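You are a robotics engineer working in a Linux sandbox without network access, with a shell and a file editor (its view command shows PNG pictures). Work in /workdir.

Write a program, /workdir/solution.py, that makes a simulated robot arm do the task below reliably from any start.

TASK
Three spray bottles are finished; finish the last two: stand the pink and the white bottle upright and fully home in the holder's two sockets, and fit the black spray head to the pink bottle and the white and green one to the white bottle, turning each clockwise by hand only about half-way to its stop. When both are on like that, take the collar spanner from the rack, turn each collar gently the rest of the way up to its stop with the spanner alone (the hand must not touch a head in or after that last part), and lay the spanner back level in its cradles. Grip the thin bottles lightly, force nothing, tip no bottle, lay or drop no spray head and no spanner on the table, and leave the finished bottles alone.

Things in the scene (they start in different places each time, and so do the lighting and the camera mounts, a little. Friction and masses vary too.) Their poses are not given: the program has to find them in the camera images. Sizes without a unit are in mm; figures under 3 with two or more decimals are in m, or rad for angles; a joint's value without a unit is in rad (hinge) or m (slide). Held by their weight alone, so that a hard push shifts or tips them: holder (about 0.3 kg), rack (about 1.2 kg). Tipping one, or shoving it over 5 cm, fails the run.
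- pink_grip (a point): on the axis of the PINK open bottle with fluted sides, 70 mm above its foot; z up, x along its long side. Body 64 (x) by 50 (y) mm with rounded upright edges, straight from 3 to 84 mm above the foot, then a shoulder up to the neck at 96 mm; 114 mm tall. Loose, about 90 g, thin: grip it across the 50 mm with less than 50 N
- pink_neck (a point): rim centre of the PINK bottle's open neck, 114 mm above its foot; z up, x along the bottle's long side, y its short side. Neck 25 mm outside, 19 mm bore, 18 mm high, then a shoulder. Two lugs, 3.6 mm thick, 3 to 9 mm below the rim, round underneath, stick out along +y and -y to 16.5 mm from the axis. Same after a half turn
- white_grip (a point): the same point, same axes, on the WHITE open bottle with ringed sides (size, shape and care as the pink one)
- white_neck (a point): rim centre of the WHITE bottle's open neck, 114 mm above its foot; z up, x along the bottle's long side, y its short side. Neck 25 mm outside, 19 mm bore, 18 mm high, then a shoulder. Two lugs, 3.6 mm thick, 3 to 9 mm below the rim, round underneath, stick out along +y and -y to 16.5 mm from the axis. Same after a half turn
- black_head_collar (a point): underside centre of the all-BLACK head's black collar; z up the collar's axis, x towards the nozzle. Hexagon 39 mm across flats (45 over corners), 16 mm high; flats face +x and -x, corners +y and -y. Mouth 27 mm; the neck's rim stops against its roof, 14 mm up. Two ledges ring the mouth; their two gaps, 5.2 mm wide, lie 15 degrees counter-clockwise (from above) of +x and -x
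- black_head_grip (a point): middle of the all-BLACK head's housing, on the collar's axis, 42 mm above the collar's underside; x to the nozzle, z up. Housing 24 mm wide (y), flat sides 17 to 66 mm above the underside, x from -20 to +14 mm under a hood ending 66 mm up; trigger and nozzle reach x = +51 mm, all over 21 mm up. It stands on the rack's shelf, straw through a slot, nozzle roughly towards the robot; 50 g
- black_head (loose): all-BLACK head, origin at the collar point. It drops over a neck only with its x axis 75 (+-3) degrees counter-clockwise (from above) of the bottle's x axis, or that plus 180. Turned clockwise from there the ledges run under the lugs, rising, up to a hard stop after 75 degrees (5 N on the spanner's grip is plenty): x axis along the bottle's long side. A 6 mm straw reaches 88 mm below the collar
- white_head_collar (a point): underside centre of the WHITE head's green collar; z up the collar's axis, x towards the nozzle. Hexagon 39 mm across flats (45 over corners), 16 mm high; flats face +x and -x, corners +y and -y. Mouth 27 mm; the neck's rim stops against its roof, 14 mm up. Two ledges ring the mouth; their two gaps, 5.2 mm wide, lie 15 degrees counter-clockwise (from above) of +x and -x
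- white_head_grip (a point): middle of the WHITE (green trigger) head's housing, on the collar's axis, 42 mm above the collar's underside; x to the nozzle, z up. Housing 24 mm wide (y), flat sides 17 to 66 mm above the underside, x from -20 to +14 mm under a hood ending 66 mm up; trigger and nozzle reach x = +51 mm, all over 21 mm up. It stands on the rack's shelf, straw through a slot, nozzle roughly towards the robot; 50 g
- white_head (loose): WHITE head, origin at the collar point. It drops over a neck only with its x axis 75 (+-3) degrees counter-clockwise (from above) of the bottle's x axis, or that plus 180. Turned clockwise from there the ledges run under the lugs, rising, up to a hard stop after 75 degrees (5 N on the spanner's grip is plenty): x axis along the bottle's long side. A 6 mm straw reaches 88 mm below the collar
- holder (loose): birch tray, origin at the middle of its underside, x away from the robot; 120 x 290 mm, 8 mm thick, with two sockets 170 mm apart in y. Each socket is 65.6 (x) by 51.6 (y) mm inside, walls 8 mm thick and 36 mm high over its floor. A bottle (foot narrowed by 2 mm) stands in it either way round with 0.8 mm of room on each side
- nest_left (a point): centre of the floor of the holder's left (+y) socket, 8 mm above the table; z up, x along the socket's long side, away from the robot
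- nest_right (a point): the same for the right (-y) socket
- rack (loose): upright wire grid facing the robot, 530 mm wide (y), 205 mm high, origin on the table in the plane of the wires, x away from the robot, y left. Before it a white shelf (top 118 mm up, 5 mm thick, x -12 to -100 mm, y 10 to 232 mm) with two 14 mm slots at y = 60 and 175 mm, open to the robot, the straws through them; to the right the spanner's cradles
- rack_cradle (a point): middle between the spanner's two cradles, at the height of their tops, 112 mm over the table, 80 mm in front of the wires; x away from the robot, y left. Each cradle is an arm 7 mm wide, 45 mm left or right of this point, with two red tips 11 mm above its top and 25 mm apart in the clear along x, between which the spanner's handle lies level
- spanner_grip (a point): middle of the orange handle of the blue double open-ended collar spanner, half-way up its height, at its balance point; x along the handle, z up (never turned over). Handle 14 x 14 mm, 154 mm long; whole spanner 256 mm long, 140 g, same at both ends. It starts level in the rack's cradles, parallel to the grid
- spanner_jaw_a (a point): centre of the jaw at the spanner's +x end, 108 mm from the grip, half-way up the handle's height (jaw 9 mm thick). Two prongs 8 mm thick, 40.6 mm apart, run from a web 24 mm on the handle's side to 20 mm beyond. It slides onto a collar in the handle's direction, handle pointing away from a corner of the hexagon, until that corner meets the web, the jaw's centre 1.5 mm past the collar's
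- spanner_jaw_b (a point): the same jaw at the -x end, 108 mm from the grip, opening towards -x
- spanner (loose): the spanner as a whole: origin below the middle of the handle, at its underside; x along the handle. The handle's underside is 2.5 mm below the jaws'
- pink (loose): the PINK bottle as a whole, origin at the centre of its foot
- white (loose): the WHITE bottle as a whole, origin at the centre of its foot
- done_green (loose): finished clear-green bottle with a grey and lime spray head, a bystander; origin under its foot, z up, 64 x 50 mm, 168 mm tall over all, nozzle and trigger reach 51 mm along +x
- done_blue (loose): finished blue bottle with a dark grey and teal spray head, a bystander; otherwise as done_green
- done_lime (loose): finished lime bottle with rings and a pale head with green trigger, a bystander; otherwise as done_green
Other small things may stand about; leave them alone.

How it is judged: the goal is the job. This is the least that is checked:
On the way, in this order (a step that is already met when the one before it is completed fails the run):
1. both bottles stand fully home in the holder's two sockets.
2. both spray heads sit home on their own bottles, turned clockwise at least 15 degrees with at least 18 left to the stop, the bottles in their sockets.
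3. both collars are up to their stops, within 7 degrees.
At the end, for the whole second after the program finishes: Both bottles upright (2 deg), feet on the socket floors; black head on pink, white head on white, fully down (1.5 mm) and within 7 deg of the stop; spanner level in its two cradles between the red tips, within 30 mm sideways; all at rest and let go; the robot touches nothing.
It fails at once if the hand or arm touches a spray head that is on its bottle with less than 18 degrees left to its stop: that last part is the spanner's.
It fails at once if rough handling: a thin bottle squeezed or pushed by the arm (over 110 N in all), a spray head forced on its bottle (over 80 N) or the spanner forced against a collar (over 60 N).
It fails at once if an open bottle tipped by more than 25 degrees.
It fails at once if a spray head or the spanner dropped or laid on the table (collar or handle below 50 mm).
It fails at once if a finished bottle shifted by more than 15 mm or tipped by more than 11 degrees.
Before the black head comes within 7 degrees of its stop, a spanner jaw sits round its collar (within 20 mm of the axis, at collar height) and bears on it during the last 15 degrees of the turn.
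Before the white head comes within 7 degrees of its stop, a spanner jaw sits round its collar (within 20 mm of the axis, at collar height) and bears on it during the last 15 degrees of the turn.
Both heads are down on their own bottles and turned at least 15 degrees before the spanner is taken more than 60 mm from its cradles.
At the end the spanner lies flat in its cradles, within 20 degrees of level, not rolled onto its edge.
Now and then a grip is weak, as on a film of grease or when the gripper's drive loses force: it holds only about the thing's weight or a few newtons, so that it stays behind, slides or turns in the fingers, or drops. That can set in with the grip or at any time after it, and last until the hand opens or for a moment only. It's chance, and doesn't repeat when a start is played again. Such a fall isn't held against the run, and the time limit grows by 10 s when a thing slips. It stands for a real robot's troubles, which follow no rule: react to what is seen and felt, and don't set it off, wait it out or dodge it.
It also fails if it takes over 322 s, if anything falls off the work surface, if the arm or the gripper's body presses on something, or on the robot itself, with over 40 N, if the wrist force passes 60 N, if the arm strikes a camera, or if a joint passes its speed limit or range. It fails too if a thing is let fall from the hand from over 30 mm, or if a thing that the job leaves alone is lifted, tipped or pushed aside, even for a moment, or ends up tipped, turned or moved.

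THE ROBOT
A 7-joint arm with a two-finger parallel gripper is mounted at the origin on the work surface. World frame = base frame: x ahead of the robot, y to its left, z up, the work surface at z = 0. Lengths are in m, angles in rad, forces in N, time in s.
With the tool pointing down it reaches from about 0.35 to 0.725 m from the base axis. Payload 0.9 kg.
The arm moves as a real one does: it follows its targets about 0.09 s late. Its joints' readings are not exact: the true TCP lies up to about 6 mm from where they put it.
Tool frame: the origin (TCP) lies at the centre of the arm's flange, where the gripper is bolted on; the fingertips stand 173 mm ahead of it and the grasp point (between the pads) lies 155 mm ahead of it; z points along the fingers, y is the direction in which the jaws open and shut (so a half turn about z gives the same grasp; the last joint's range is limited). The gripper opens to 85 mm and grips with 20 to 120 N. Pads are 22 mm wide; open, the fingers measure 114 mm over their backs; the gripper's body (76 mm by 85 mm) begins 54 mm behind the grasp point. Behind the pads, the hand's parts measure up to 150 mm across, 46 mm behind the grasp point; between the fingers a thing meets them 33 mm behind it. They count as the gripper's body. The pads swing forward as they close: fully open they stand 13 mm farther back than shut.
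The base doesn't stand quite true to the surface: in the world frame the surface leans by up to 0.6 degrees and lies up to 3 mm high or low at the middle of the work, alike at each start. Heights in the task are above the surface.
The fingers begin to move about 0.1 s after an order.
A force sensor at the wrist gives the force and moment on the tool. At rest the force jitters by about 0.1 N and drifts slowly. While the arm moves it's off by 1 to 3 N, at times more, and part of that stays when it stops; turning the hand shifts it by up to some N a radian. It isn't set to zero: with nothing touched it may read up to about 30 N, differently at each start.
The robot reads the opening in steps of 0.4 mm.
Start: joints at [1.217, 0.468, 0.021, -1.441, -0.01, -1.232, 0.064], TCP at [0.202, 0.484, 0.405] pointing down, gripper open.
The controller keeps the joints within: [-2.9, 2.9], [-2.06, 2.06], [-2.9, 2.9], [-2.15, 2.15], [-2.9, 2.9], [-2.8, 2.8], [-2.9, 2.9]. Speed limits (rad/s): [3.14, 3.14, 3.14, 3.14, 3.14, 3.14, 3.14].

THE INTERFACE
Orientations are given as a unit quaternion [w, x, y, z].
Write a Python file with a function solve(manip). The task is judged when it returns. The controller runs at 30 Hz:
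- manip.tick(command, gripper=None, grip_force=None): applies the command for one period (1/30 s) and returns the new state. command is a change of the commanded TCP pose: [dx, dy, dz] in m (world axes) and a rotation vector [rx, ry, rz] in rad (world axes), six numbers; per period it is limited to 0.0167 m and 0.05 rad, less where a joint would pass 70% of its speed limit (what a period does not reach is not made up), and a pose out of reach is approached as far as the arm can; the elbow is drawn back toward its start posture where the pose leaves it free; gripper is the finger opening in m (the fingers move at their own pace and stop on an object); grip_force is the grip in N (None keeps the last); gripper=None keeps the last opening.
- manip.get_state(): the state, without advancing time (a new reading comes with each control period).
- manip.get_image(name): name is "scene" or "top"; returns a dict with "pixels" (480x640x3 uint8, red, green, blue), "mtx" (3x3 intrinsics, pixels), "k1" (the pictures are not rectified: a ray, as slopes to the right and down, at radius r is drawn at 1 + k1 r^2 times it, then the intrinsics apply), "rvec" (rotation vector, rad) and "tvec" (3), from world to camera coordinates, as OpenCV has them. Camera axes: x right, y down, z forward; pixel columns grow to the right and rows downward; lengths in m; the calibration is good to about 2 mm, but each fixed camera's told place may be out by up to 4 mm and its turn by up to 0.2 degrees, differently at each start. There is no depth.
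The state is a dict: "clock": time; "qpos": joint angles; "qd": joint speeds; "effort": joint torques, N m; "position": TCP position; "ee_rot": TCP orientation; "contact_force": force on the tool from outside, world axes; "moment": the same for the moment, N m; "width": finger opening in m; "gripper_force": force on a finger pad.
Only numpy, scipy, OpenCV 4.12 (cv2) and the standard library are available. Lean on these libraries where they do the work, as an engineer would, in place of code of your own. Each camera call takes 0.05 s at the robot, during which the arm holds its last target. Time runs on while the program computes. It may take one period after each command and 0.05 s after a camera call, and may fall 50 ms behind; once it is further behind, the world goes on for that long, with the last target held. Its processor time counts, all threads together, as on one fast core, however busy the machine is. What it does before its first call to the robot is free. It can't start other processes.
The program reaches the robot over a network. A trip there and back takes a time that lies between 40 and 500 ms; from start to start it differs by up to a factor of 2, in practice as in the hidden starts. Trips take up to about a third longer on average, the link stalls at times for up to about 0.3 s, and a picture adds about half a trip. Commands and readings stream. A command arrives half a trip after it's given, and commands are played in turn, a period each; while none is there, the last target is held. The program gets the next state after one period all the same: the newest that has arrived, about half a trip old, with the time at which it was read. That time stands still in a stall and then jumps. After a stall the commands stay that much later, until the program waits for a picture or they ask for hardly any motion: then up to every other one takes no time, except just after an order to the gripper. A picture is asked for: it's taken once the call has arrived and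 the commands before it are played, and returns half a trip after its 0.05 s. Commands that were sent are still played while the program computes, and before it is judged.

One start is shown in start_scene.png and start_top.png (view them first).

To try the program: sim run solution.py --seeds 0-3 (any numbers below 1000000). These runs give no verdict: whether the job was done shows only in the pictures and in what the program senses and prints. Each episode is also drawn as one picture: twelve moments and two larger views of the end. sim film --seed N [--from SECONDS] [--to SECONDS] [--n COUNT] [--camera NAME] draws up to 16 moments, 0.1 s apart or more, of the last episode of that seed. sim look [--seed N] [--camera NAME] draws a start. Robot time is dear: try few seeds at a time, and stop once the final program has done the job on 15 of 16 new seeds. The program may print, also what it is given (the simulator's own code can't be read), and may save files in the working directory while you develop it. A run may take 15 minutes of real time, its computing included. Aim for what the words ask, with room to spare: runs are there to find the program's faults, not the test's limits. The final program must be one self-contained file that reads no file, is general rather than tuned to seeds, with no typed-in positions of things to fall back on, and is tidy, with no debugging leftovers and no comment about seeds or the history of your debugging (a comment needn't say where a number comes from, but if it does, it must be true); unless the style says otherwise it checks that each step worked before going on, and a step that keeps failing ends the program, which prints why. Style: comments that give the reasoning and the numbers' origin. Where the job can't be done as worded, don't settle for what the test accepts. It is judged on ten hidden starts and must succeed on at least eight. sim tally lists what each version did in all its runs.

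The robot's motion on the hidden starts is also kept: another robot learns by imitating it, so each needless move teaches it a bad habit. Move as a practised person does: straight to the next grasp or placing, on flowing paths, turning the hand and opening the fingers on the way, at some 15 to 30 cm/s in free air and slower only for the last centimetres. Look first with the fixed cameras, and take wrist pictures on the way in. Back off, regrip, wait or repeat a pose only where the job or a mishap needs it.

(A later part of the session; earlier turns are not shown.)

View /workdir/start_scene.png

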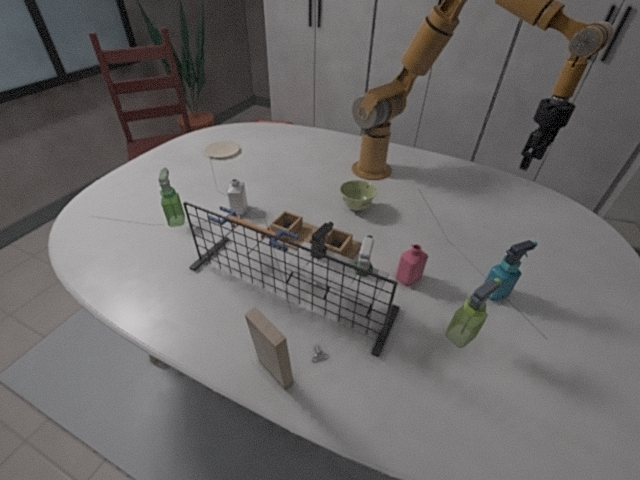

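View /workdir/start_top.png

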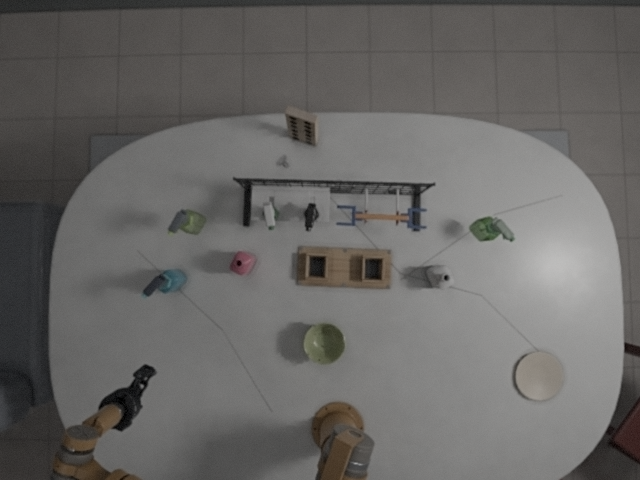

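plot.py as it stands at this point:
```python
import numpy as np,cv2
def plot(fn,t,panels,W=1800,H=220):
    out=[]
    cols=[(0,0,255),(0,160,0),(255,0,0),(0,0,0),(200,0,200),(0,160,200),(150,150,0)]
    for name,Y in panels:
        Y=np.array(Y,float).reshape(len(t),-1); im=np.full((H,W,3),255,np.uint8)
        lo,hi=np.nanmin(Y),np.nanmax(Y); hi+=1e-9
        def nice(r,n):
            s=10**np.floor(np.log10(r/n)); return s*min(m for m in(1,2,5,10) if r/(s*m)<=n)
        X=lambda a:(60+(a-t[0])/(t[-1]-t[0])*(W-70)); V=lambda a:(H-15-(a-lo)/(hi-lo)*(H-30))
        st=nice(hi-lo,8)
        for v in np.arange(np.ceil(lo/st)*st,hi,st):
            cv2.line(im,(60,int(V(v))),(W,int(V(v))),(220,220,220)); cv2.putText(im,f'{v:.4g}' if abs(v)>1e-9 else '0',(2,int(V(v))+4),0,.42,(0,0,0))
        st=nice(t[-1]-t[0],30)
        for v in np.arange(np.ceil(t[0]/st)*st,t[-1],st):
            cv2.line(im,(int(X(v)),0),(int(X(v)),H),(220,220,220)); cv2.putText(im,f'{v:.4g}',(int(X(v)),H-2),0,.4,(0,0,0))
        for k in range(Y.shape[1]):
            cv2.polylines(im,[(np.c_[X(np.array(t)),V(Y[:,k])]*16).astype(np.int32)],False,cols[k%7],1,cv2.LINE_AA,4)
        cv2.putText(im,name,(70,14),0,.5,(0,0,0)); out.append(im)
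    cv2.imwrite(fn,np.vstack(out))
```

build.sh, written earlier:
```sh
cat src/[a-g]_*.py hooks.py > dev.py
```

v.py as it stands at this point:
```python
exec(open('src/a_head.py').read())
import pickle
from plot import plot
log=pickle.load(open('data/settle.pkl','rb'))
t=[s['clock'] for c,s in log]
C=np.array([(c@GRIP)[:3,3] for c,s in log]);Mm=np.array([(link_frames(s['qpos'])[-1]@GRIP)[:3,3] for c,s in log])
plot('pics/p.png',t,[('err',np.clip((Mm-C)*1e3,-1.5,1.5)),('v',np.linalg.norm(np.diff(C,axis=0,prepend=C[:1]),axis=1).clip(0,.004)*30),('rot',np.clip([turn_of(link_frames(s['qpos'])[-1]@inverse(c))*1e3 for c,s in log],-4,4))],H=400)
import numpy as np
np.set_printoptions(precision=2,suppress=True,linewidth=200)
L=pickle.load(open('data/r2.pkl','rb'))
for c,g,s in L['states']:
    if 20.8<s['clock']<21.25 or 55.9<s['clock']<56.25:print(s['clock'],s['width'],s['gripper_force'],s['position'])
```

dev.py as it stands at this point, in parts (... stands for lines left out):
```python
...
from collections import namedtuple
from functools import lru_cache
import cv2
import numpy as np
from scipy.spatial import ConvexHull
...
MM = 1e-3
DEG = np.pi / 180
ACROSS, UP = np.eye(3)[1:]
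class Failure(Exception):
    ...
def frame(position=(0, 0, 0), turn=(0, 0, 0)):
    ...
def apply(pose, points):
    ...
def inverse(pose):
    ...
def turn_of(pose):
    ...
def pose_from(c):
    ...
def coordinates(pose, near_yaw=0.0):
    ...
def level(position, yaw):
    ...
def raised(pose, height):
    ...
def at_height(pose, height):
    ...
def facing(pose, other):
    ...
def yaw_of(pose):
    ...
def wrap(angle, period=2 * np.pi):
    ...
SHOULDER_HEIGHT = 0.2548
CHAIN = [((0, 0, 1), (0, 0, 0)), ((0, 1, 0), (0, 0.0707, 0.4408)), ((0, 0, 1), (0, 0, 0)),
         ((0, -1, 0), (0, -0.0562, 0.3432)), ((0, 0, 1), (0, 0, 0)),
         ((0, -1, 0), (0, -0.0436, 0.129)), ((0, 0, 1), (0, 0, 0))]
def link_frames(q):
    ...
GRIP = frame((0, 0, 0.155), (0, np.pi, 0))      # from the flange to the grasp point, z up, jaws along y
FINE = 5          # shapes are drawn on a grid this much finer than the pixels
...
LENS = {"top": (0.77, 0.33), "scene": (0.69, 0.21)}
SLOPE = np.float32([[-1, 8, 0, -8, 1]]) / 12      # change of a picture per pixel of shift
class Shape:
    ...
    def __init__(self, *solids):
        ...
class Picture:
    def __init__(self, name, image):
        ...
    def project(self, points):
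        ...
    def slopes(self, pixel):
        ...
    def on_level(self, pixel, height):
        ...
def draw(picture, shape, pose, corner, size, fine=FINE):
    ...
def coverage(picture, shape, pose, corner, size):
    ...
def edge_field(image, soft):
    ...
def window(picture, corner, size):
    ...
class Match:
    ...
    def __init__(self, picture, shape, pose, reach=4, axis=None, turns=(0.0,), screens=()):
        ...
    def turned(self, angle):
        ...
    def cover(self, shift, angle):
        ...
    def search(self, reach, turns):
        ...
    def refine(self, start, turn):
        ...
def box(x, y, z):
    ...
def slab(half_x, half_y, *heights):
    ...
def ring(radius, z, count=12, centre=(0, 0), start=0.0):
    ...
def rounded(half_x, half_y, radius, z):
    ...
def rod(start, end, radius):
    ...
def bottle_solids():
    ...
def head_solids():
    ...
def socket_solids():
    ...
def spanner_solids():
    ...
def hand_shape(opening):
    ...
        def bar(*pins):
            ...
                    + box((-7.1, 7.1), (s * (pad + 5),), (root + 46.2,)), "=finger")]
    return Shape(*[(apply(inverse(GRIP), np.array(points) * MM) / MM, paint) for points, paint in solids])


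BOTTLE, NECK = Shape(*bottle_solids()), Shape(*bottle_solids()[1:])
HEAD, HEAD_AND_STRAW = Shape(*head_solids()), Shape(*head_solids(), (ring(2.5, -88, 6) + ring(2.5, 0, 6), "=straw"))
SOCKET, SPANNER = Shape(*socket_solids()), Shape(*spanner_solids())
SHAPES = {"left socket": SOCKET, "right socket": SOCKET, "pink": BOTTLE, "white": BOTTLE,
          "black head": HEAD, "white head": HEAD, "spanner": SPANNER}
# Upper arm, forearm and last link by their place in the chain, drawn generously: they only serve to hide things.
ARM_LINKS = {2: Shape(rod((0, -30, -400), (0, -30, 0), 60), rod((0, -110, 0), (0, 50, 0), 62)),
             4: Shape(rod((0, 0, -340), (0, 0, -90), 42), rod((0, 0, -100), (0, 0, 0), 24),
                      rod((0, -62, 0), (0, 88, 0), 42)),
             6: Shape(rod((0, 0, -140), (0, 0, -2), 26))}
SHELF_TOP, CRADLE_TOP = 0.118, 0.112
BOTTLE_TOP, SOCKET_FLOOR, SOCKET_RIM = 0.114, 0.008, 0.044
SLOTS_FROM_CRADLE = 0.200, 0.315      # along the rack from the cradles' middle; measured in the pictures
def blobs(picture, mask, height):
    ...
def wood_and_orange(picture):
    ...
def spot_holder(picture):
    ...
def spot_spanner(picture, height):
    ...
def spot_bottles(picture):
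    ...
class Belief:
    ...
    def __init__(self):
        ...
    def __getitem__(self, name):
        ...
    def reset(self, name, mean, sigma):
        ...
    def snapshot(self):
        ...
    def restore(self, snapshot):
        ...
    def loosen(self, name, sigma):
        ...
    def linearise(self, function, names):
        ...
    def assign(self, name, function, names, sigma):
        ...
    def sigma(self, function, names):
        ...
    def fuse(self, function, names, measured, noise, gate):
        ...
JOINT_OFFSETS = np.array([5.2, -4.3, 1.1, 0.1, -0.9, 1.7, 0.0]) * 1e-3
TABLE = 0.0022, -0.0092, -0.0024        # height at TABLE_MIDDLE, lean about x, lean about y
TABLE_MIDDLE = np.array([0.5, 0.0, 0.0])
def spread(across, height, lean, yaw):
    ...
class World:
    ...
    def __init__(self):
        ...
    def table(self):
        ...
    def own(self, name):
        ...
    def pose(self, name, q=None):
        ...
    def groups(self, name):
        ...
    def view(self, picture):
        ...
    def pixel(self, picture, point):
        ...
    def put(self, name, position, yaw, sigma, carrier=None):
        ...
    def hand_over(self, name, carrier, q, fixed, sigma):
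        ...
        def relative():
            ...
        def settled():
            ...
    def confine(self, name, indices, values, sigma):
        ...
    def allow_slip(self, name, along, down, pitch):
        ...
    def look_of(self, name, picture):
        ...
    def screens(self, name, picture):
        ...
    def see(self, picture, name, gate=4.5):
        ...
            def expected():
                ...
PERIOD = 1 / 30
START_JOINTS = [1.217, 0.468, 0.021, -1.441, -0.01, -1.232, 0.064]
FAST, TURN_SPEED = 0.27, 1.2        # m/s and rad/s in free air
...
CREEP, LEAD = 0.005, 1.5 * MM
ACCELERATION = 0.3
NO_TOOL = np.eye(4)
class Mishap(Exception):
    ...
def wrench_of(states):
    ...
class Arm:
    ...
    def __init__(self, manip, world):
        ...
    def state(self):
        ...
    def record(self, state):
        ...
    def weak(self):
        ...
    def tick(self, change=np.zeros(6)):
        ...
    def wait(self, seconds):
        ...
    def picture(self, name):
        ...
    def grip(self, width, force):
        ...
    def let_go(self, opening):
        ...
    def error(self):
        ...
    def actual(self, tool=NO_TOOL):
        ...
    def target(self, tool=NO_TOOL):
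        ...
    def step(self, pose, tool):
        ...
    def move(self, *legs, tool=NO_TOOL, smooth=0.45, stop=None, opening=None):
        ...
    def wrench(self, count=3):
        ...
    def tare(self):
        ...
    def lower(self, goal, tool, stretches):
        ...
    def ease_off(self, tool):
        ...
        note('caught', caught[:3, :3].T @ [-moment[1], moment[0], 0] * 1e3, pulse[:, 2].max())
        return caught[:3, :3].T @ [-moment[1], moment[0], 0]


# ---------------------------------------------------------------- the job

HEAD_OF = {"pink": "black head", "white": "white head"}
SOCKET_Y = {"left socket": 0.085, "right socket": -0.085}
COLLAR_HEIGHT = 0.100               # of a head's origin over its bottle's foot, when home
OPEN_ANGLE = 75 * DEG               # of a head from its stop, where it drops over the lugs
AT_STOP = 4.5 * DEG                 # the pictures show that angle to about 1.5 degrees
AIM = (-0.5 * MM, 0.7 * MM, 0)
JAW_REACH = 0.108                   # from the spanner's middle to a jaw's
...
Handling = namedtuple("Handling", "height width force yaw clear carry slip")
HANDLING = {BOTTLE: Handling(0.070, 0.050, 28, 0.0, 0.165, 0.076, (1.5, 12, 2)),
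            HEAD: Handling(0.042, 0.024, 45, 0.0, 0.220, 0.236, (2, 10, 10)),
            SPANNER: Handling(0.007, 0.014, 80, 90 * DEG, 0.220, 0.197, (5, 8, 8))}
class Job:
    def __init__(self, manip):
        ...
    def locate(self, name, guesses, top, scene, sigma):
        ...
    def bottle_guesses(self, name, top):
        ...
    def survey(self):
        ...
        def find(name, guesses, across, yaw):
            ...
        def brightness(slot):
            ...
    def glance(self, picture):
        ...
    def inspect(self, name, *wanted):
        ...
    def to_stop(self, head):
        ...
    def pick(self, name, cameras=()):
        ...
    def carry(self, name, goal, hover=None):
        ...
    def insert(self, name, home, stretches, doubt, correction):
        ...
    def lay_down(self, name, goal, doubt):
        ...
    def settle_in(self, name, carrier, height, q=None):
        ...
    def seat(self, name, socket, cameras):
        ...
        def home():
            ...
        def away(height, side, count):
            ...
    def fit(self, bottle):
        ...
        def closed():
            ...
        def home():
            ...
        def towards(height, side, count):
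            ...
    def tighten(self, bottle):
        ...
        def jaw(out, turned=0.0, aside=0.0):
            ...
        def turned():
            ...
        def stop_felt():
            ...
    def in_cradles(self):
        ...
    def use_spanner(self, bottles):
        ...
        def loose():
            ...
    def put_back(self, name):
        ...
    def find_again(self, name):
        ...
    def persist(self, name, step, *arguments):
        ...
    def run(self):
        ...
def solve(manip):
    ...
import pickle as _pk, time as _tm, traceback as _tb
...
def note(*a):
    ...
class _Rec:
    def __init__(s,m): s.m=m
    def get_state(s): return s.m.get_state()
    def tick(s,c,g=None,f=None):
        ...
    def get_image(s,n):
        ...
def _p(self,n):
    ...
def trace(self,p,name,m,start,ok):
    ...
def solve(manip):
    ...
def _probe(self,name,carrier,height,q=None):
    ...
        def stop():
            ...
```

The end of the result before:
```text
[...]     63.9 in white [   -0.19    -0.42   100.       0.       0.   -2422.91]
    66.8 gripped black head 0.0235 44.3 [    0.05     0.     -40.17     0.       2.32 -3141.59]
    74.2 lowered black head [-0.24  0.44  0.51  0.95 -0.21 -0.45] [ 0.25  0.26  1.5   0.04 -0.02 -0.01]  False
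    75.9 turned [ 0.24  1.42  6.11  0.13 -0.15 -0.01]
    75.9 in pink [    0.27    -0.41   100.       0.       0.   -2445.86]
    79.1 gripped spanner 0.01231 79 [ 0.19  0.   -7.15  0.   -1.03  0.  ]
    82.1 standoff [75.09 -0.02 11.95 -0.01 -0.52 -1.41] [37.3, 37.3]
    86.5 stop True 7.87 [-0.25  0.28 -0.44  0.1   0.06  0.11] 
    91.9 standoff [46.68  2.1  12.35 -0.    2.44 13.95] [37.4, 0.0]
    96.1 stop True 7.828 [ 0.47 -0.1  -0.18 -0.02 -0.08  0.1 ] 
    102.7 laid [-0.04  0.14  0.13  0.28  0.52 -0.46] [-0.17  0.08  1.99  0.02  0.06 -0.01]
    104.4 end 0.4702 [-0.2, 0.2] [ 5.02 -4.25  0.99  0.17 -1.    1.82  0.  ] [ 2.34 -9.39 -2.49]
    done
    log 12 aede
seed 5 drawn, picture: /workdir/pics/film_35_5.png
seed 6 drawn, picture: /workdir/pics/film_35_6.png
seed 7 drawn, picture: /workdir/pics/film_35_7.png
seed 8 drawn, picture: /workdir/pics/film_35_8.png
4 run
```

```bash
cd /workdir && cat > trk.py <<'E'
import pickle,sys,numpy as np
exec(open('src/a_head.py').read())
from plot import plot
L=pickle.load(open(f'data/r{sys.argv[1]}.pkl','rb'));t0,t1,dz=map(float,sys.argv[2:5])
cmd=link_frames([1.217, 0.468, 0.021, -1.441, -0.01, -1.232, 0.064])[-1];T=[];C=[];A=[];Q=[];F=[];M=[]
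for c,g,s in L['states']:
    cmd=cmd.copy();cmd[:3,3]+=c[:3];cmd[:3,:3]=frame(turn=c[3:])[:3,:3]@cmd[:3,:3]
    if t0<s['clock']<t1:
        T.append(s['clock']);C.append(apply(cmd@GRIP,[0,0,-dz]));A.append(apply(link_frames(s['qpos'])[-1]@GRIP,[0,0,-dz]));Q.append(s['qd']);F.append(s['contact_force']);M.append(s['moment'])
T,C,A,Q,F,M=map(np.array,(T,C,A,Q,F,M));r=np.median(C,0)
plot('pics/p.png',T,[('x',(np.c_[C[:,0],A[:,0]]-r[0]).clip(-.005,.005)*1e3),('y',(np.c_[C[:,1],A[:,1]]-r[1]).clip(-.003,.003)*1e3),('z',(np.c_[C[:,2],A[:,2]]-r[2]).clip(-.012,.012)*1e3),('qd',Q[:,[1,3,5]].clip(-.1,.1)),('F',F-F[5]),('M',M-M[5])],H=200)
E
python3 trk.py 13 8.5 26 .07; cp pics/p.png pics/p1.png; python3 trk.py 10 7.5 16 .07
```

View /workdir/pics/p1.png

View /workdir/pics/p.png

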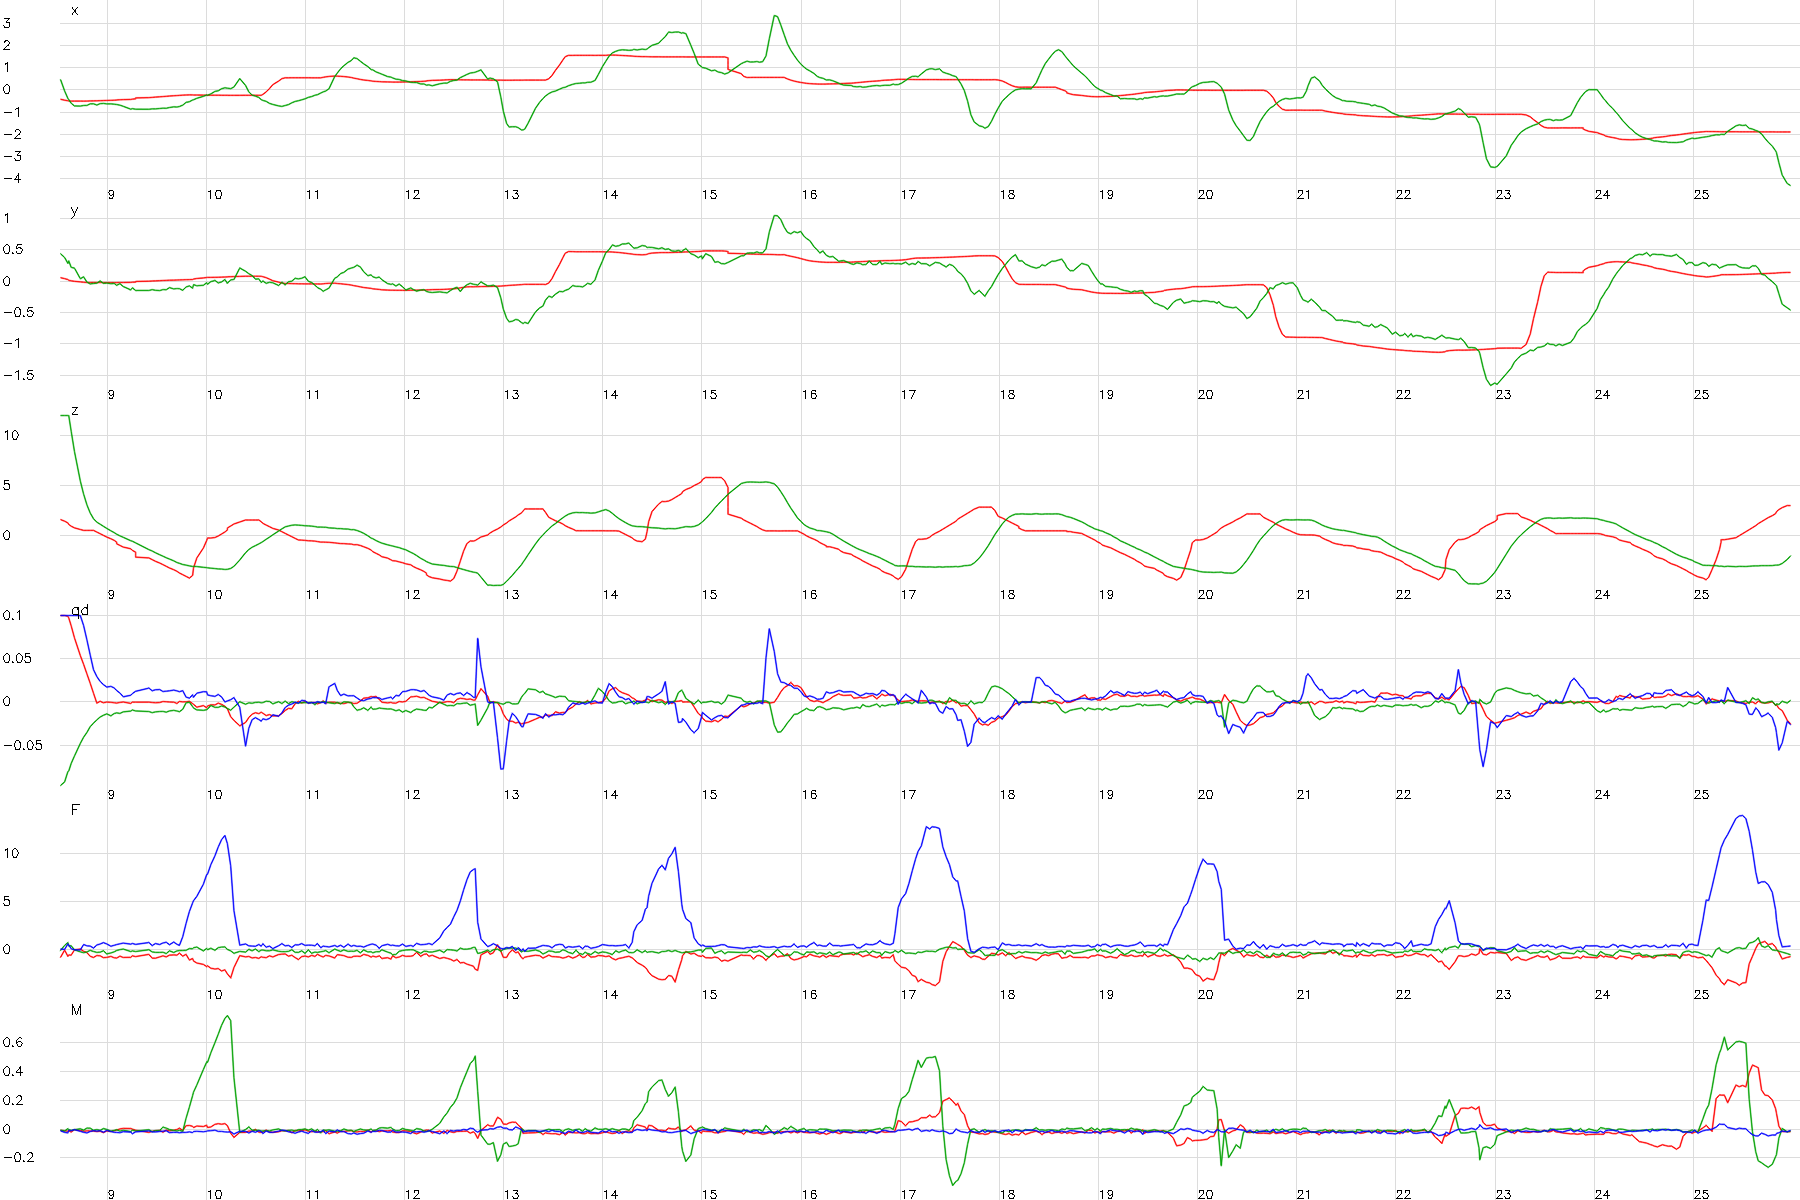

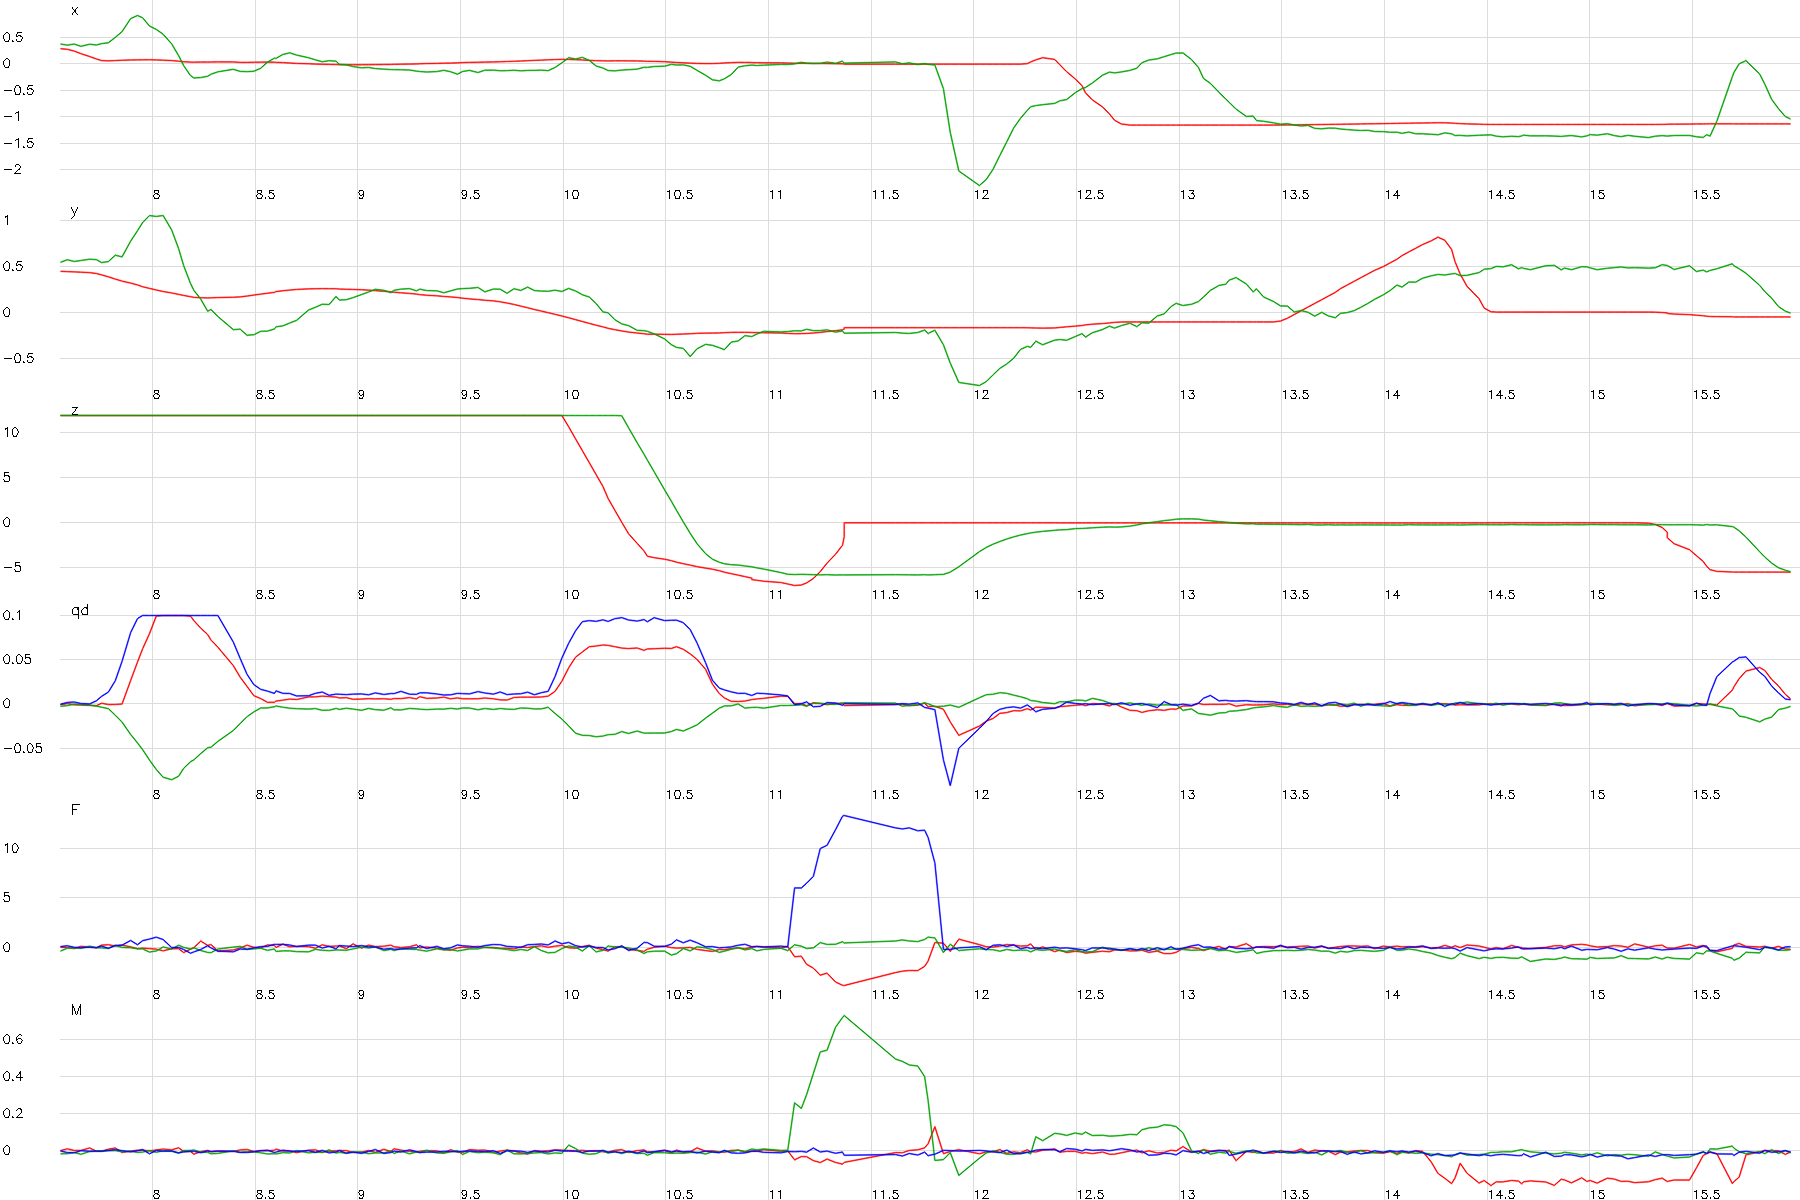

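```bash
cd /workdir && sed -i 's/^PROBE=True/PROBE=False/' hooks.py && sh build.sh && cp dev.py exp.py && cat >> exp.py <<'E'

def _insert(self,name,home,stretches,doubt,correction):
    arm=self.arm;tool=self.world.own(name)
    k=int(abs(self.origin['spanner'][0,3])*1e4)%2
    err={'left socket':[(1.3,0),(0,1.4)],'right socket':[(-1.3,0),(1.2,-1.3)]}[self.sock][k]
    goal=home()@frame((err[0]*MM,err[1]*MM,0));note('err',err)
    h=arm.lower(goal,tool,stretches)
    note('lowered',coordinates(inverse(goal)@arm.actual(tool))*1e3,arm.wrench())
    if h is not None and h>.01:
        base=arm.target(tool);off=np.zeros(3);arm.wait(.15)
        for i in range(90):
            w=arm.wrench(4);a=arm.actual(tool);lever=(arm.actual(inverse(GRIP))-a)[:3,3]-np.array([0,0,.004])
            m=w[3:]+np.cross(lever,w[:3]);side=np.array([-m[1],m[0],0])/max(w[2],1)
            c=coordinates(inverse(goal)@a)
            if i%5==0: note('  slide',off*1e3,c[:3]*1e3,side*1e3,w[:3])
            if c[2]<h-.001: break
            off+=-.004*PERIOD*np.clip(side/[.022,.017,1],-1,1)
            off=off.clip(-.005,.005)
            arm.step(frame(off)@base,tool)
        note('slid',i,c*1e3)
        if i==89: raise Failure('stuck')
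        goal=at_height(arm.actual(tool),goal[2,3]);goal=level(goal[:3,3],yaw_of(goal))
        h=arm.lower(goal,tool,stretches[1:])
        note('lowered',coordinates(inverse(goal)@arm.actual(tool))*1e3,arm.wrench())
    self.world.belief.loosen("holder", spread(1, 0, 0, .5))
    return goal,True
Job.insert=_insert
def _run(self):
    self.survey()
    left, right = sorted(HEAD_OF, key=lambda name: -self.origin[name][1, 3])
    self.sock='left socket';self.persist(left, self.seat, left, "left socket", ("top", "scene"))
    self.sock='right socket';self.persist(right, self.seat, right, "right socket", ("top",))
Job.run=_run
E
sim run exp.py --seeds 6-9
```

```text
seed 6: ran (28.44 s, 1.32 s of it while the program computed)
  peaks (forces smoothed over 0.04 s; joint_speed as a share of its limit): {'wrist_N': 26.05, 'joint_speed': 0.28}
  printed:
    6.2 gripped pink 0.04961 30.51 [  0.16   0.   -68.2    0.    -2.85   0.  ]
    8.6 err (0, 1.4)
    10.9 lowered [-0.01 -0.11 32.2  -0.13  0.47 -0.49] [-0.68 -0.05  2.16  0.03  0.08 -0.  ]
    11.1   slide [0. 0. 0.] [ 0.08 -0.1  32.11] [20.58 14.22  0.  ] [-1.88  0.01  5.72]
    11.2   slide [-0.39 -0.64  0.  ] [ 0.17 -0.16 31.96] [ 7.48 21.61  0.  ] [-3.06 -0.23 10.85]
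    11.4   slide [-0.65 -1.31  0.  ] [ 0.33 -0.2  31.88] [ 7.31 22.44  0.  ] [-4.46 -0.31 15.37]
    11.6   slide [-0.85 -1.98  0.  ] [ 0.37 -0.21 31.8 ] [ 5.74 22.21  0.  ] [-5.14 -0.29 18.41]
    11.8   slide [-1.   -2.64  0.  ] [ 0.48 -0.27 31.66] [ 4.19 23.08  0.  ] [-5.55  0.61 23.16]
    11.9   slide [-1.13 -3.31  0.  ] [ 0.52 -0.29 31.56] [ 4.99 23.36  0.  ] [-6.18  1.56 26.76]
    11.9 slid 26 [ 0.51 -0.5  30.93  0.48 -0.2  -0.37]
    13.7 lowered [ 0.02  0.63  0.31  0.26  0.05 -1.12] [ 0.02 -0.89  1.83 -0.22  0.05  0.04]
    13.7 in left socket [ 0.01  2.22  0.    0.    0.   -1.49]
    18.3 gripped white 0.04961 31.75 [ -0.54   0.   -70.4    0.    -0.36   0.  ]
    21.0 SLIP white True 37.12 [-0.37 -0.   -5.75  0.    0.48  0.  ]
    21.0 err (1.2, -1.3)
    23.7 lowered [ 0.03 -0.01 31.4  -0.14  0.54 -0.53] [-0.41 -0.01  1.89  0.01  0.12 -0.01]
    23.8   slide [0. 0. 0.] [ 0.14  0.01 31.28] [-19.62  -3.64   0.  ] [-0.8   0.3   4.25]
    24.0   slide [0.53 0.43 0.  ] [ 0.34 -0.06 31.11] [-12.47 -19.23   0.  ] [-2.01  1.31  9.81]
    24.1   slide [0.96 1.1  0.  ] [ 0.88 -0.35 31.12] [-15.81 -20.67   0.  ] [-2.    1.43 13.36]
    24.3   slide [1.44 1.77 0.  ] [ 1.02 -0.41 31.1 ] [-16.9  -17.87   0.  ] [-1.66  0.97 14.48]
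    24.5   slide [1.94 2.43 0.  ] [ 1.05 -0.44 31.1 ] [-14.78 -17.69   0.  ] [-2.17  0.37 14.48]
    24.7   slide [2.36 3.07 0.  ] [ 1.1  -0.37 31.08] [-13.24 -15.16   0.  ] [-3.16 -0.15 14.96]
    24.8   slide [2.71 3.65 0.  ] [ 1.09 -0.43 31.07] [ -7.2  -11.76   0.  ] [-4.58 -0.28 17.57]
    25.0   slide [2.88 4.06 0.  ] [ 1.08 -0.39 31.06] [-5.24 -9.23  0.  ] [-5.22 -0.8  18.76]
    25.1   slide [3.01 4.42 0.  ] [ 1.01 -0.4  31.02] [ -3.2  -10.32   0.  ] [-5.22 -0.98 20.94]
    25.3   slide [3.07 4.82 0.  ] [ 1.04 -0.35 31.04] [ 0.25 -9.17  0.  ] [-5.84 -1.44 21.08]
    25.4   slide [3.05 5.   0.  ] [ 1.01 -0.3  31.03] [ 1.34 -7.62  0.  ] [-6.09 -1.89 21.16]
    25.6   slide [2.99 5.   0.  ] [ 1.   -0.34 31.04] [ 3.28 -6.33  0.  ] [-6.45 -2.4  21.1 ]
    25.8   slide [2.87 5.   0.  ] [ 1.01 -0.34 31.05] [ 4.76 -5.76  0.  ] [-6.85 -2.8  21.17]
    26.0   slide [2.73 5.   0.  ] [ 1.09 -0.19 31.01] [ 3.9  -5.39  0.  ] [-5.98 -3.3  20.31]
    26.1   slide [2.61 5.   0.  ] [ 1.12 -0.21 31.03] [ 4.47 -7.16  0.  ] [-5.84 -3.54 20.04]
    26.3   slide [2.46 5.   0.  ] [ 1.14 -0.21 31.04] [ 5.35 -5.42  0.  ] [-6.37 -3.81 20.51]
    26.4   slide [2.3 5.  0. ] [ 1.22 -0.15 31.04] [ 5.11 -5.38  0.  ] [-6.41 -3.84 20.42]
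    26.6   slide [2.15 5.   0.  ] [ 1.31 -0.02 30.99] [ 3.21 -9.22  0.  ] [-4.33 -4.38 18.75]
    26.8 slid 89 [ 1.33 -0.03 31.03 -6.05  1.22 -2.68]
    stopped: stuck
      WEAK at 20.14 4.2 of 31.8
      firm at 20.15 37.7 of 37.7
    log 17 70a6
seed 7: ran (24.42 s, 1.23 s of it while the program computed)
  peaks (forces smoothed over 0.04 s; joint_speed as a share of its limit): {'wrist_N': 55.21, 'joint_speed': 0.36}
  printed:
    5.3 gripped pink 0.04961 30.23 [  0.29   0.   -68.27   0.    -1.34   0.  ]
    7.4 err (1.3, 0)
    9.4 lowered [ 0.04  0.08 31.54 -0.06  0.41 -0.39] [-0.47 -0.02  2.31 -0.02  0.04 -0.  ]
    9.6   slide [0. 0. 0.] [ 0.41  0.13 31.44] [26.09 -9.22  0.  ] [-1.31 -0.05  6.24]
    9.7   slide [-0.67  0.43  0.  ] [ 0.61  0.15 31.4 ] [25.51 -9.62  0.  ] [-3.3   0.08 12.37]
    9.9   slide [-1.33  0.76  0.  ] [ 0.56  0.18 31.34] [25.78 -6.82  0.  ] [-4.14  0.21 14.73]
    10.1   slide [-2.    0.97  0.  ] [ 0.5   0.18 31.28] [27.06 -4.88  0.  ] [-5.3   1.07 20.25]
    10.2   slide [-2.67  1.15  0.  ] [ 0.43  0.16 31.18] [26.92 -4.29  0.  ] [-6.34  1.92 25.33]
    10.4   slide [-3.33  1.35  0.  ] [ 0.41  0.18 31.13] [27.21 -4.91  0.  ] [-6.27  2.54 26.79]
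    10.6   slide [-4.    1.52  0.  ] [ 0.32  0.2  31.08] [27.81 -4.97  0.  ] [-4.71  1.8  25.18]
    10.7   slide [-4.67  1.79  0.  ] [ 0.25  0.28 31.04] [28.23 -7.94  0.  ] [-2.81  0.19 23.54]
    10.9   slide [-5.    2.08  0.  ] [-0.23  0.35 30.76] [30.99 -5.82  0.  ] [-1.87 -0.44 21.55]
    11.0 slid 44 [-0.77  0.47 30.52  1.4  -4.69 -4.02]
    11.7 lowered [-0.07  0.08 23.89  0.35 -0.89 -1.31] [-3.39  1.61  4.24  0.21  0.57 -0.13]
    11.7 in left socket [-0.08  1.22  0.    0.    0.   -5.32]
    16.3 gripped white 0.04961 30.36 [ -0.14   0.   -70.05   0.    -0.42   0.  ]
    18.8 err (-1.3, 0)
    19.8 lowered [ 0.08 -0.05 36.08 -0.16  0.59  0.66] [-0.14  0.21  1.76  0.02  0.08 -0.02]
    19.9   slide [0. 0. 0.] [ 0.3  -0.06 35.97] [-19.23 -17.71   0.  ] [-1.15  1.1   7.43]
    20.1   slide [0.58 0.52 0.  ] [ 0.49 -0.09 35.91] [-20.64 -11.49   0.  ] [-2.12  1.67 13.04]
    20.3   slide [1.19 0.96 0.  ] [ 0.76 -0.14 35.82] [-19.33 -10.46   0.  ] [-2.62  1.88 15.8 ]
    20.4   slide [1.82 1.3  0.  ] [ 0.93 -0.13 35.76] [-22.14  -5.29   0.  ] [-2.87  0.79 15.8 ]
    20.6   slide [2.43 1.45 0.  ] [ 1.11 -0.13 35.71] [-20.93  -2.84   0.  ] [-2.64 -0.15 15.6 ]
    20.8   slide [3.08 1.53 0.  ] [ 1.32 -0.12 35.66] [-20.82  -0.35   0.  ] [-2.65 -0.74 16.13]
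    20.9   slide [3.7  1.53 0.  ] [ 1.46 -0.14 35.59] [-20.48   0.33   0.  ] [-2.95 -1.   16.77]
    21.1   slide [4.33 1.5  0.  ] [ 1.71 -0.13 35.52] [-20.71   0.79   0.  ] [-3.21 -1.14 15.02]
    21.3   slide [4.96 1.48 0.  ] [ 2.21  0.03 35.53] [-21.57   1.18   0.  ] [-3.68 -1.14 15.29]
    21.4   slide [5.   1.45 0.  ] [ 2.9   0.23 35.48] [-20.63  -0.65   0.  ] [-3.56 -0.68 15.11]
    21.6   slide [5.   1.49 0.  ] [ 3.37  0.31 35.48] [-22.48   0.51   0.  ] [-3.61 -0.54 15.12]
    21.8   slide [5.   1.49 0.  ] [ 3.57  0.33 35.44] [-21.64   0.63   0.  ] [-2.67 -0.68 13.74]
    21.9   slide [5.   1.44 0.  ] [ 3.67  0.3  35.42] [-23.46   0.81   0.  ] [-3.27 -0.53 15.45]
    22.0   slide [5.   1.42 0.  ] [ 3.73  0.33 35.36] [-23.95  -0.16   0.  ] [-2.59 -0.59 14.6 ]
    22.3   slide [5.   1.42 0.  ] [ 3.83  0.31 35.31] [-24.32   1.7    0.  ] [-2.56 -0.55 15.66]
    22.4   slide [5.   1.37 0.  ] [ 3.94  0.36 35.28] [-23.49   1.66   0.  ] [-2.59 -0.48 16.2 ]
    22.6   slide [5.   1.31 0.  ] [ 4.04  0.29 35.25] [-20.86   0.42   0.  ] [-2.39 -0.42 16.15]
    22.8   slide [5.   1.28 0.  ] [ 4.15  0.31 35.18] [-24.38   0.79   0.  ] [-2.29 -0.12 17.24]
    22.9 slid 89 [ 4.24  0.35 35.16 -1.97  0.91  0.51]
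    stopped: stuck
    log 14 2a89
seed 8: ran (25.75 s, 1.32 s of it while the program computed)
  peaks (forces smoothed over 0.04 s; joint_speed as a share of its limit): {'wrist_N': 37.81, 'joint_speed': 0.27}
  printed:
    6.2 gripped pink 0.04961 29.15 [  0.18   0.   -68.08   0.    -2.21   0.  ]
    8.4 err (1.3, 0)
    10.7 lowered [-0.04  0.22 31.96  0.19  0.59 -0.71] [-0.47  0.13  1.81 -0.01  0.04  0.  ]
    10.8   slide [0. 0. 0.] [ 0.3   0.22 31.89] [31.92 -5.36  0.  ] [-1.19 -0.01  4.7 ]
    11.0   slide [-0.67  0.11  0.  ] [ 0.7   0.27 31.75] [30.9  -2.16  0.  ] [-2.63 -0.09 10.37]
    11.0   slide [-1.33  0.23  0.  ] [ 0.85  0.26 31.74] [28.5  -3.95  0.  ] [-3.13 -0.02 12.77]
    11.3   slide [-2.    0.39  0.  ] [ 0.94  0.27 31.68] [27.17 -4.63  0.  ] [-3.36  0.23 14.71]
    11.4   slide [-2.67  0.54  0.  ] [ 0.91  0.27 31.65] [28.18 -4.26  0.  ] [-3.83  0.51 16.83]
    11.6   slide [-3.33  0.67  0.  ] [ 0.8   0.3  31.53] [27.71 -1.93  0.  ] [-4.6   1.22 21.3 ]
    11.8   slide [-4.    0.72  0.  ] [ 0.71  0.29 31.42] [27.42 -0.88  0.  ] [-5.4   2.01 25.84]
    12.0   slide [-4.67  0.73  0.  ] [ 0.69  0.29 31.4 ] [29.29  0.22  0.  ] [-4.64  2.67 24.98]
    12.1   slide [-5.    0.71  0.  ] [ 0.64  0.28 31.36] [29.72 -0.05  0.  ] [-3.48  3.28 23.39]
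    12.2 slid 43 [-0.14  0.18 30.84  1.52 -4.2  -3.5 ]
    12.7 lowered [-1.14  0.09 30.09  1.46 -4.34  0.36] [-1.98 -0.65  3.14 -0.15  0.35 -0.01]
    12.7 in left socket [-0.45  1.    0.    0.    0.   -3.14]
    17.3 gripped white 0.04961 31.27 [ -0.24   0.   -69.74   0.    -0.06   0.  ]
    20.1 err (-1.3, 0)
    21.6 lowered [ 0.24 -0.03 35.96 -0.11 -0.19 -0.55] [-0.48  0.36  3.03  0.1   0.16 -0.  ]
    21.7   slide [0. 0. 0.] [ 0.25 -0.03 35.95] [-17.6   10.64   0.  ] [-0.88  0.59  6.06]
    21.8   slide [ 0.57 -0.37  0.  ] [ 0.31 -0.03 35.93] [-23.02   7.67   0.  ] [-0.41  0.79  7.87]
    22.0   slide [ 1.16 -0.68  0.  ] [ 0.56  0.   35.83] [-17.93   8.39   0.  ] [-0.68  1.29 13.63]
    22.2   slide [ 1.7 -1.   0. ] [ 0.56  0.03 35.79] [-17.61   9.48   0.  ] [-0.87  1.41 16.09]
    22.4   slide [ 2.24 -1.35  0.  ] [ 0.7  -0.02 35.77] [-18.1    7.47   0.  ] [-0.54  2.16 18.73]
    22.5   slide [ 2.83 -1.64  0.  ] [ 1.22 -0.08 35.6 ] [-21.75   5.42   0.  ] [-1.4   2.83 19.47]
    22.7   slide [ 3.49 -1.82  0.  ] [ 1.87 -0.17 35.38] [-21.01   4.01   0.  ] [-1.27  2.99 18.4 ]
    22.9   slide [ 4.11 -1.93  0.  ] [ 2.42 -0.26 35.24] [-18.19   0.93   0.  ] [-1.73  3.64 17.33]
    23.0   slide [ 4.69 -1.97  0.  ] [ 2.56 -0.38 35.19] [-21.2    0.41   0.  ] [-1.96  3.96 18.09]
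    23.2   slide [ 5.   -1.98  0.  ] [ 3.2  -0.83 35.04] [-19.72   0.49   0.  ] [-1.91  3.43 17.06]
    23.3   slide [ 5.   -1.99  0.  ] [ 3.64 -1.17 34.99] [-22.     1.44   0.  ] [-1.87  3.21 16.61]
    23.4 slid 51 [ 3.77 -1.22 34.94  0.37 -1.7   0.25]
    23.9 lowered [ 1.04 -0.48 34.63 -0.06 -1.85 -0.36] [ 1.08 -0.3   3.42 -0.02 -0.2  -0.  ]
    23.9 in right socket [ 3.05 -0.98  0.    0.    0.   -0.11]
    done
    log 15 aede
seed 9: ran (23.58 s, 1.37 s of it while the program computed)
  peaks (forces smoothed over 0.04 s; joint_speed as a share of its limit): {'wrist_N': 28.18, 'joint_speed': 0.32}
  printed:
    5.3 gripped white 0.04998 29.46 [  0.33   0.   -68.23   0.    -2.22   0.  ]
    7.9 err (1.3, 0)
    10.0 lowered [-0.03 -0.06 31.84 -0.12  0.69 -0.52] [-0.22  0.06  1.62  0.02  0.05  0.  ]
    10.1   slide [0. 0. 0.] [ 0.24 -0.04 31.75] [29.56 -5.4   0.  ] [-0.97  0.1   3.64]
    10.3   slide [-0.67  0.3   0.  ] [ 0.67 -0.07 31.53] [26.69 -6.52  0.  ] [-2.49  0.26  9.79]
    10.5   slide [-1.33  0.52  0.  ] [ 0.84 -0.16 31.49] [26.07 -4.02  0.  ] [-3.6   0.34 13.8 ]
    10.7   slide [-2.    0.66  0.  ] [ 0.61 -0.07 31.28] [28.62 -3.32  0.  ] [-4.55  0.44 18.12]
    10.8   slide [-2.67  0.77  0.  ] [ 0.45 -0.05 31.12] [29.46 -2.67  0.  ] [-5.31  0.5  22.06]
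    10.9 slid 22 [ 0.48  0.13 30.82 -0.92 -1.43 -0.64]
    11.3 lowered [-1.16  0.4  29.85 -0.55 -1.96  0.37] [-1.31  0.01  2.07  0.    0.18 -0.01]
    11.3 in left socket [ 0.15  1.25  0.    0.    0.   -0.26]
    15.5 gripped pink 0.05036 28.67 [ -0.85   0.   -70.37   0.    -0.83   0.  ]
    17.8 err (-1.3, 0)
    18.9 lowered [ 0.03 -0.06 36.28 -0.14  0.61 -0.42] [-0.05  0.5   1.61  0.02  0.04 -0.01]
    19.0   slide [0. 0. 0.] [ 0.39 -0.16 36.14] [-13.99 -23.31   0.  ] [-0.59  0.98  5.21]
    19.2   slide [0.38 0.62 0.  ] [ 0.76 -0.25 35.99] [-13.81 -11.43   0.  ] [-1.06  1.19  9.62]
    19.3   slide [0.85 1.08 0.  ] [ 1.03 -0.38 35.9 ] [-23.13 -16.9    0.  ] [-0.76  1.39 11.28]
    19.5   slide [1.52 1.75 0.  ] [ 1.19 -0.42 35.86] [-27.67 -22.38   0.  ] [-1.09  0.71 11.19]
    19.7   slide [2.19 2.42 0.  ] [ 1.33 -0.45 35.8 ] [-25.77 -17.66   0.  ] [-1.82 -0.36 11.15]
    19.9   slide [2.85 3.08 0.  ] [ 1.44 -0.48 35.78] [-27.69 -20.13   0.  ] [-2.2  -1.13 10.99]
    20.0   slide [3.52 3.75 0.  ] [ 1.61 -0.44 35.77] [-25.47 -16.66   0.  ] [-2.65 -2.35 10.73]
    20.2   slide [4.19 4.41 0.  ] [ 1.86 -0.2  35.77] [-26.8  -15.69   0.  ] [-2.16 -2.94 11.53]
    20.3   slide [4.85 4.97 0.  ] [ 2.27  0.24 35.77] [-24.87 -15.45   0.  ] [-1.94 -3.26 12.04]
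    20.5   slide [5. 5. 0.] [ 2.89  0.8  35.72] [-25.43 -14.8    0.  ] [-2.07 -3.27 12.35]
    20.7   slide [5. 5. 0.] [ 3.51  1.3  35.72] [-26.1  -13.77   0.  ] [-2.11 -3.26 12.4 ]
    20.9   slide [5. 5. 0.] [ 3.94  1.69 35.72] [-27.07 -13.88   0.  ] [-2.06 -3.31 12.46]
    21.0   slide [5. 5. 0.] [ 4.04  1.65 35.68] [-26.64 -13.3    0.  ] [-2.04 -3.24 13.07]
    21.2   slide [5. 5. 0.] [ 4.12  1.65 35.66] [-24.24 -13.39   0.  ] [-2.28 -3.1  13.99]
    21.3   slide [5. 5. 0.] [ 4.19  1.66 35.62] [-23.52 -11.05   0.  ] [-2.37 -3.2  14.45]
    21.5   slide [5. 5. 0.] [ 4.37  1.78 35.55] [-23.41 -10.39   0.  ] [-1.13 -3.24 12.56]
    21.7   slide [5. 5. 0.] [ 4.47  1.73 35.51] [-24.75 -11.36   0.  ] [-1.24 -3.11 13.34]
    21.8   slide [5. 5. 0.] [ 4.53  1.72 35.48] [-24.12 -11.63   0.  ] [-1.35 -3.03 13.92]
    22.0 slid 89 [ 4.64  1.73 35.47 -4.77 -0.05 -0.77]
    stopped: stuck
    log 16 fa58
seed 6 drawn, picture: /workdir/pics/film_39_6.png
seed 7 drawn, picture: /workdir/pics/film_39_7.png
seed 8 drawn, picture: /workdir/pics/film_39_8.png
seed 9 drawn, picture: /workdir/pics/film_39_9.png
4 run
```

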